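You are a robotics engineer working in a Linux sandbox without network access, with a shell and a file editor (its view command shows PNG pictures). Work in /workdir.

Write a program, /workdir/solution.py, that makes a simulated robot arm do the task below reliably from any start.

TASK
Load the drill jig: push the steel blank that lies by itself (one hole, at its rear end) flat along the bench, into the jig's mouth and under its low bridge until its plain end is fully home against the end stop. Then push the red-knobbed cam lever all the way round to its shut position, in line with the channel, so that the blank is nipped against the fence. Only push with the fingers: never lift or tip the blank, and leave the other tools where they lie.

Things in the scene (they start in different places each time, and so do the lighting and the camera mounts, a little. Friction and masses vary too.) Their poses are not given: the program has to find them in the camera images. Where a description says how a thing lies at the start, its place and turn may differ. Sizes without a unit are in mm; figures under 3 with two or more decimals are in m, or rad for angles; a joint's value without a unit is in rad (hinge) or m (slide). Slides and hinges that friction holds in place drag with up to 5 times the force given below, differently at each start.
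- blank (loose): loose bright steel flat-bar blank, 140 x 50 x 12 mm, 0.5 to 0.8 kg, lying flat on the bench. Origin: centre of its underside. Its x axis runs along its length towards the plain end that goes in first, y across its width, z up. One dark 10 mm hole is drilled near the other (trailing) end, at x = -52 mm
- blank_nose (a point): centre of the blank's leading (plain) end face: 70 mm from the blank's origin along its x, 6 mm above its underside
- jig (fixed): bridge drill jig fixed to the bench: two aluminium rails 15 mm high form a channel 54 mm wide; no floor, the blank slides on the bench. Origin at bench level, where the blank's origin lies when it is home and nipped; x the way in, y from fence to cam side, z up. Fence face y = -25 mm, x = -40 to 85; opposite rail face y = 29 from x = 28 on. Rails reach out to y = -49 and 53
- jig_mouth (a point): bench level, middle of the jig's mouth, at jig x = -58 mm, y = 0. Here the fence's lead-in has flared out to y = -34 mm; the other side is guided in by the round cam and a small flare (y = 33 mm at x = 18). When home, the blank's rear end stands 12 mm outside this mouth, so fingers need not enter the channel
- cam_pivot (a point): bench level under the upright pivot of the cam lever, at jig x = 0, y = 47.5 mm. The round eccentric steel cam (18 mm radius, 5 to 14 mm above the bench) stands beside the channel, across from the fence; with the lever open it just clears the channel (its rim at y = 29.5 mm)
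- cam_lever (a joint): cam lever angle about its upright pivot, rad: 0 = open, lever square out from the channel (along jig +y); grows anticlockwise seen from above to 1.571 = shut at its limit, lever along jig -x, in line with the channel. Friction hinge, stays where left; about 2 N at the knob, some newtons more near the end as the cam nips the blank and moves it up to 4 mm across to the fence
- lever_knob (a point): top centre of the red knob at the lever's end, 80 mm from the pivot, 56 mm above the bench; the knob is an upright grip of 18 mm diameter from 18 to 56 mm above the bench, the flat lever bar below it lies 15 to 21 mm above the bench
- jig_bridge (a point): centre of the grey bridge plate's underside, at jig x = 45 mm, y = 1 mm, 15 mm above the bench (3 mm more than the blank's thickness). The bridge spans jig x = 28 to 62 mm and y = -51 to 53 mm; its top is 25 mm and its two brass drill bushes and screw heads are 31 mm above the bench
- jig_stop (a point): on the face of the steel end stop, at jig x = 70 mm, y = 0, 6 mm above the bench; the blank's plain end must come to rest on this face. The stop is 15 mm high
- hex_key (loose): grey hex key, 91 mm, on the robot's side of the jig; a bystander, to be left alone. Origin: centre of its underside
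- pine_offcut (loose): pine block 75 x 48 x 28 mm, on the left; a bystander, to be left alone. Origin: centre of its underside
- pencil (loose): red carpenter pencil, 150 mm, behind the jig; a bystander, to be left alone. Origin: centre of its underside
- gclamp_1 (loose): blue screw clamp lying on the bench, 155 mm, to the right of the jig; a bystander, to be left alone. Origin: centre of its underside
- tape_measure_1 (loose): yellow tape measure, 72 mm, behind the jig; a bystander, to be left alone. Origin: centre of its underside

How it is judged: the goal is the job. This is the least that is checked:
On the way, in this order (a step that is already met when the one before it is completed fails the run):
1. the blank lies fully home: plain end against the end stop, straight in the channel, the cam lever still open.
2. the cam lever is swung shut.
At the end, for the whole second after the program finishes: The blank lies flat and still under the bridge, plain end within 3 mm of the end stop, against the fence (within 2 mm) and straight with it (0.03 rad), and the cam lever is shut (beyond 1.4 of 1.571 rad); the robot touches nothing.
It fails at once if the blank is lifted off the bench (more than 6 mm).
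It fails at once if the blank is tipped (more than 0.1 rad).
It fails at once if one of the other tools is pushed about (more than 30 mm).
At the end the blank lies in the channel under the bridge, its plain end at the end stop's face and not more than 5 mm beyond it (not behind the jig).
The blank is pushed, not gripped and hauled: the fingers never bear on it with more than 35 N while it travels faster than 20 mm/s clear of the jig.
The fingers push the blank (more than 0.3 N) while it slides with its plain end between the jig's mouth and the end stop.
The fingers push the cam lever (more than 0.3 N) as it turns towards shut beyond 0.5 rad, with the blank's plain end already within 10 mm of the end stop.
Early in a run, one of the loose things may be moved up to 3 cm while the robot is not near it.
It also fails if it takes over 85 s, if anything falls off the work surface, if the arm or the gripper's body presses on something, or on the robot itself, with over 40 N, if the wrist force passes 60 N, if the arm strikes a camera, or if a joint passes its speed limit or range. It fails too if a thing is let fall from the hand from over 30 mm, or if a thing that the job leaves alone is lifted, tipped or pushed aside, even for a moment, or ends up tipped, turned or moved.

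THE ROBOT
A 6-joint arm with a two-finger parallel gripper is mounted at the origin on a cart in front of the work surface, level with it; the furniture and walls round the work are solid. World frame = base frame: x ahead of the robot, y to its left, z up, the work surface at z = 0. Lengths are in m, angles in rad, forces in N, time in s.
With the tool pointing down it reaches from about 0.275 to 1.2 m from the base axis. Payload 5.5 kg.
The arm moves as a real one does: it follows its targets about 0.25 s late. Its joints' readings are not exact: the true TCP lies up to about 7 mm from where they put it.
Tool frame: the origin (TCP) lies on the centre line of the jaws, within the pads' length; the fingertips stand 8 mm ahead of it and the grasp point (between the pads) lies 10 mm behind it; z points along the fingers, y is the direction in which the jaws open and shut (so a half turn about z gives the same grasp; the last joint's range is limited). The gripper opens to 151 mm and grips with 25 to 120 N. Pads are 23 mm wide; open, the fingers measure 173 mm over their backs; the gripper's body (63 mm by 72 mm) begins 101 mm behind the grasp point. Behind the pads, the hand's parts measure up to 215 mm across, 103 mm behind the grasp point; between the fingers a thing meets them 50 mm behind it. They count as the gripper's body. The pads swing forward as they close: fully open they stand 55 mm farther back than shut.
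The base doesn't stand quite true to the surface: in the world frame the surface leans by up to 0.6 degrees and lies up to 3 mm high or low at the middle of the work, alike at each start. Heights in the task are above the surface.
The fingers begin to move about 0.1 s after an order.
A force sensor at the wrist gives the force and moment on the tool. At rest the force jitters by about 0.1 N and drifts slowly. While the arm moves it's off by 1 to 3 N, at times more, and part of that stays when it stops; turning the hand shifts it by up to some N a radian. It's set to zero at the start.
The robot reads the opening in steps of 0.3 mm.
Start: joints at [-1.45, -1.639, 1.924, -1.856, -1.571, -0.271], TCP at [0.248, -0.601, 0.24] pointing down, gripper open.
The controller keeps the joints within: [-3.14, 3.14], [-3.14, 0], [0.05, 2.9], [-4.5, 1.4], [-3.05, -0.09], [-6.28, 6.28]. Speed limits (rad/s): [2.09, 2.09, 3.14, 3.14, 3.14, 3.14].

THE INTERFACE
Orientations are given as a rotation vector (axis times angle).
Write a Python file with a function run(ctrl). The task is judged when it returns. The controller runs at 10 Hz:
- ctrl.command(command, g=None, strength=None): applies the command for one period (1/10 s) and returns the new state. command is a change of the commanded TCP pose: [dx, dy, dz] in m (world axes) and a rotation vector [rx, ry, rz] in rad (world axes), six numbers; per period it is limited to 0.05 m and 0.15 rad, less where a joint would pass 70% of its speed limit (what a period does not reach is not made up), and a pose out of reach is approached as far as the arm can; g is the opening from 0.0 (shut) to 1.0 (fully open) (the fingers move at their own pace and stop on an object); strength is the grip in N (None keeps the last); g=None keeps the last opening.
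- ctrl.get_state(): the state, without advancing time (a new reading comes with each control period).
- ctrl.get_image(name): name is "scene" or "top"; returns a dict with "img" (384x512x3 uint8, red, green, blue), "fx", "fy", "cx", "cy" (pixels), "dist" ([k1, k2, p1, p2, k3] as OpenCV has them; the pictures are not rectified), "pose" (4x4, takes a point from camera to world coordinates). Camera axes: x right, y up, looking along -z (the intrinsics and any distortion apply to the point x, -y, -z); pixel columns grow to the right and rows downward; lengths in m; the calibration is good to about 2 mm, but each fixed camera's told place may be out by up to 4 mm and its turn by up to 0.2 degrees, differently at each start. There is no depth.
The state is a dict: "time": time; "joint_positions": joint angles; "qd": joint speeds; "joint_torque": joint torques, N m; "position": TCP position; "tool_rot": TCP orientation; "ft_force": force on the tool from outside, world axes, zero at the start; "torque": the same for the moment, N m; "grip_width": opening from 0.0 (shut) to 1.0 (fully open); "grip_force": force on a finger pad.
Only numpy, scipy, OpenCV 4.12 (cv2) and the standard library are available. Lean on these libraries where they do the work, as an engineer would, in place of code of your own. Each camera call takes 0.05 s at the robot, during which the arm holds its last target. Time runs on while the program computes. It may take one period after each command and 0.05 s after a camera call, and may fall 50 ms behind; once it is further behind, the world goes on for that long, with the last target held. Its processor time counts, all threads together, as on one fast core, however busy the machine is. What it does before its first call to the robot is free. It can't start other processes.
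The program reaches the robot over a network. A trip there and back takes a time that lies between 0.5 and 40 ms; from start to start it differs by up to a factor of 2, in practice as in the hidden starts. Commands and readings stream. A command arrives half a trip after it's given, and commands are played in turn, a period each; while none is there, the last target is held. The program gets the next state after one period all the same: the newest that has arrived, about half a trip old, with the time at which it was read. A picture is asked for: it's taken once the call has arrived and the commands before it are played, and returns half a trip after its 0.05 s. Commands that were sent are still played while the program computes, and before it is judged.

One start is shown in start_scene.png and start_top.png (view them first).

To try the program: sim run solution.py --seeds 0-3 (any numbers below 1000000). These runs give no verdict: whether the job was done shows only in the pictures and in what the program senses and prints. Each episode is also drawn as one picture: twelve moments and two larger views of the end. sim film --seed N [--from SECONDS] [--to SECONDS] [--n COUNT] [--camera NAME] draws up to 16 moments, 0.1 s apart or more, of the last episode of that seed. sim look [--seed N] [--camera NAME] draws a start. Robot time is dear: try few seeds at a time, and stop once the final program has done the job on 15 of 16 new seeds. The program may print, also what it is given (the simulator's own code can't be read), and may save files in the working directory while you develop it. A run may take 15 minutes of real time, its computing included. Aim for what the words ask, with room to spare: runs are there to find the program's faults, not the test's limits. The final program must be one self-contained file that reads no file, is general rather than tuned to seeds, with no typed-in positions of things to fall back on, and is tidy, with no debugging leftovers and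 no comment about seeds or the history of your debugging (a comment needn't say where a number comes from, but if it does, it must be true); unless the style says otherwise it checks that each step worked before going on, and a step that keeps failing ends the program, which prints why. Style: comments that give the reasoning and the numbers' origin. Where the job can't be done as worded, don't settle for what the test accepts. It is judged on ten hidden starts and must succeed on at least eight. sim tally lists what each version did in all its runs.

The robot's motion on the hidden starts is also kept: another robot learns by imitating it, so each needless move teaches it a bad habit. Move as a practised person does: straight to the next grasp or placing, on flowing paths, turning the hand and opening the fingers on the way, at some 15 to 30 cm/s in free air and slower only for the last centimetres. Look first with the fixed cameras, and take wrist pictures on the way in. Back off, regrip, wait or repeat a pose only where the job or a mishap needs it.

View /workdir/start_scene.png

View /workdir/start_top.png

```bash
cd /workdir; ls -la; sim --help; nproc; python3 -V
```

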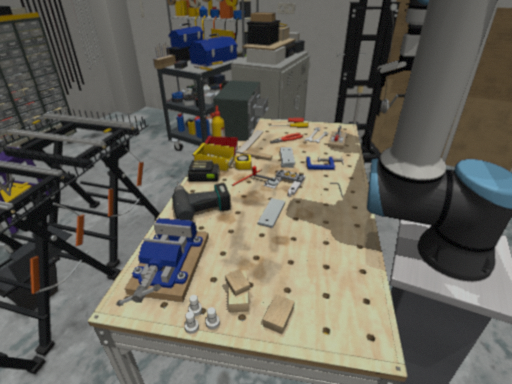

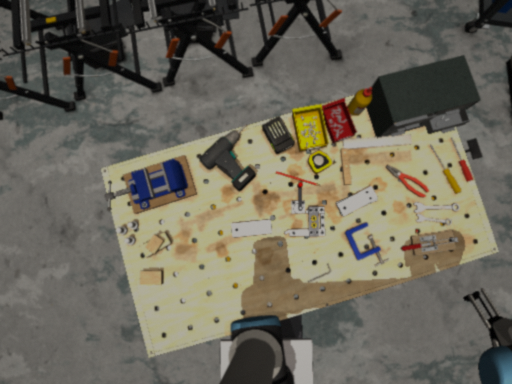

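```text
total 588
drwxr-xr-x  3 agent agent   4096 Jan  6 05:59 .
drwxr-xr-x 23 root  root    4096 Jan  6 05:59 ..
drwxr-xr-x  2 agent agent   4096 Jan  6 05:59 pics
-rw-r--r--  1 agent agent 308428 Jan  1  1970 start_scene.png
-rw-r--r--  1 agent agent 276673 Jan  1  1970 start_top.png
usage: sim [-h] {run,look,film,tally} ...

positional arguments:
  {run,look,film,tally}

options:
  -h, --help            show this help message and exit
4
Python 3.13.15
```

```bash
cd /workdir; ls pics; for c in run look film tally; do sim $c --help; done
cat > probe.py <<'E'
import numpy as np, pickle, time, os
def run(ctrl):
    s=ctrl.get_state(); print(s)
    d={n:[ctrl.get_image(n) for _ in range(4)] for n in ('top','scene')}
    for n in d: print({k:v for k,v in d[n][0].items() if k!='img'})
    os.makedirs('data',exist_ok=True)
    pickle.dump(d,open('data/p_%d.pkl'%(time.time()*1000),'wb'))
E
sim run probe.py --seeds 0-1; ls data pics
```

```bash
cd /workdir; python3 -c "
import cv2
a=cv2.imread('start_top.png');print(a.shape)
cv2.imwrite('/tmp/a.png',cv2.resize(a[150:290,215:395],None,fx=7,fy=7,interpolation=cv2.INTER_CUBIC))
a=cv2.imread('start_scene.png')
cv2.imwrite('/tmp/b.png',cv2.resize(a[135:240,225:360],None,fx=9,fy=9,interpolation=cv2.INTER_CUBIC))
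"; pip list 2>/dev/null
```

View /tmp/a.png

View /tmp/b.png

```text
usage: sim run [-h] [--seeds SEEDS] [--film] program

positional arguments:
  program

options:
  -h, --help     show this help message and exit
  --seeds SEEDS
  --film
usage: sim look [-h] [--seed SEED] [--camera CAMERA]

options:
  -h, --help       show this help message and exit
  --seed SEED
  --camera CAMERA
usage: sim film [-h] [--seed SEED] [--from START] [--to STOP] [--n N]
                [--camera CAMERA]

options:
  -h, --help       show this help message and exit
  --seed SEED
  --from START
  --to STOP
  --n N
  --camera CAMERA
usage: sim tally [-h] [program]

positional arguments:
  program

options:
  -h, --help  show this help message and exit
seed 0: ran (1.91 s)
  peaks (forces smoothed over 0.04 s; joint_speed as a share of its limit): {'wrist_N': 0.06, 'joint_speed': 0.0}
  printed:
    {'time': 0.0, 'joint_positions': array([-1.45001367, -1.63870733,  1.92422591, -1.856295  , -1.57079995,
           -0.27103532]), 'qd': array([ 4.58548352e-04, -4.08500397e-04, -1.25996095e-03, -3.22297572e-04,
           -1.04443721e-03, -8.55690599e-05]), 'joint_torque': array([-1.35315297e-01, -4.02720630e+01, -4.71329329e+01, -4.54631219e+00,
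           -5.57043963e-03,  9.84481726e-03]), 'position': array([ 0.2481907 , -0.60075061,  0.23999756]), 'tool_rot': array([-2.61135907e+00,  1.74651889e+00,  2.47039126e-05]), 'ft_force': array([0., 0., 0.]), 'torque': array([-3.72108151e-05, -5.23568056e-04,  3.16711762e-04]), 'grip_force': 0.0, 'grip_width': 0.9990716180371354}
    {'fx': 388.7175895940507, 'fy': 388.7175895940507, 'cx': 258.6151372568534, 'cy': 197.48941281191003, 'dist': array([-0.07942731,  0.        ,  0.        ,  0.        ,  0.        ]), 'pose': array([[ 0.00409067,  0.99541298, -0.09558378,  0.50932346],
           [-0.999988  ,  0.00381444, -0.00307253,  0.02546138],
           [-0.00269384,  0.0955952 ,  0.99541665,  1.3733304 ],
           [ 0.        ,  0.        ,  0.        ,  1.        ]])}
    {'fx': 325.7676354006503, 'fy': 325.7676354006503, 'cx': 252.30269865927846, 'cy': 186.78147667354287, 'dist': array([-0.01599413,  0.        ,  0.        ,  0.        ,  0.        ]), 'pose': array([[-0.91387602,  0.20654388, -0.3495286 ,  0.22476263],
           [-0.4053697 , -0.51190963,  0.75737965,  0.82029312],
           [-0.02249493,  0.83383941,  0.55154857,  0.65875376],
           [ 0.        ,  0.        ,  0.        ,  1.        ]])}
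seed 1: ran (1.91 s)
  peaks (forces smoothed over 0.04 s; joint_speed as a share of its limit): {'wrist_N': 0.06, 'joint_speed': 0.0}
  printed:
    {'time': 0.0, 'joint_positions': array([-1.44999721, -1.63869225,  1.92420296, -1.85631137, -1.5707953 ,
           -0.2709918 ]), 'qd': array([-0.00035598,  0.00016569, -0.00108624,  0.0001189 ,  0.00122215,
            0.00094218]), 'joint_torque': array([-1.29973431e-01, -4.03043652e+01, -4.71207409e+01, -4.54265393e+00,
            2.16505210e-02,  2.29309282e-02]), 'position': array([ 0.2482048 , -0.60076615,  0.24000541]), 'tool_rot': array([ 2.61134383e+00, -1.74655986e+00,  5.66493611e-06]), 'ft_force': array([0., 0., 0.]), 'torque': array([0.00606845, 0.0040454 , 0.00228666]), 'grip_force': 0.0, 'grip_width': 0.9990716180371354}
    {'fx': 388.7175895940507, 'fy': 388.7175895940507, 'cx': 258.6151372568534, 'cy': 197.48941281191003, 'dist': array([-0.07942731,  0.        ,  0.        ,  0.        ,  0.        ]), 'pose': array([[-0.01934441,  0.99729823, -0.07086637,  0.51157141],
           [-0.99981103, -0.01915956,  0.00328736,  0.01402925],
           [ 0.00192071,  0.07091657,  0.9974804 ,  1.37038064],
           [ 0.        ,  0.        ,  0.        ,  1.        ]])}
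    {'fx': 325.7676354006503, 'fy': 325.7676354006503, 'cx': 252.30269865927846, 'cy': 186.78147667354287, 'dist': array([-0.01599413,  0.        ,  0.        ,  0.        ,  0.        ]), 'pose': array([[-0.89489918,  0.24478867, -0.37314067,  0.24007139],
           [-0.44623871, -0.50047892,  0.74188399,  0.83807252],
           [-0.00514424,  0.83042119,  0.55711236,  0.66341053],
           [ 0.        ,  0.        ,  0.        ,  1.        ]])}
2 run
data:
p_1799215237688.pkl
p_1799215238151.pkl

pics:
```

```text
(384, 512, 3)
```

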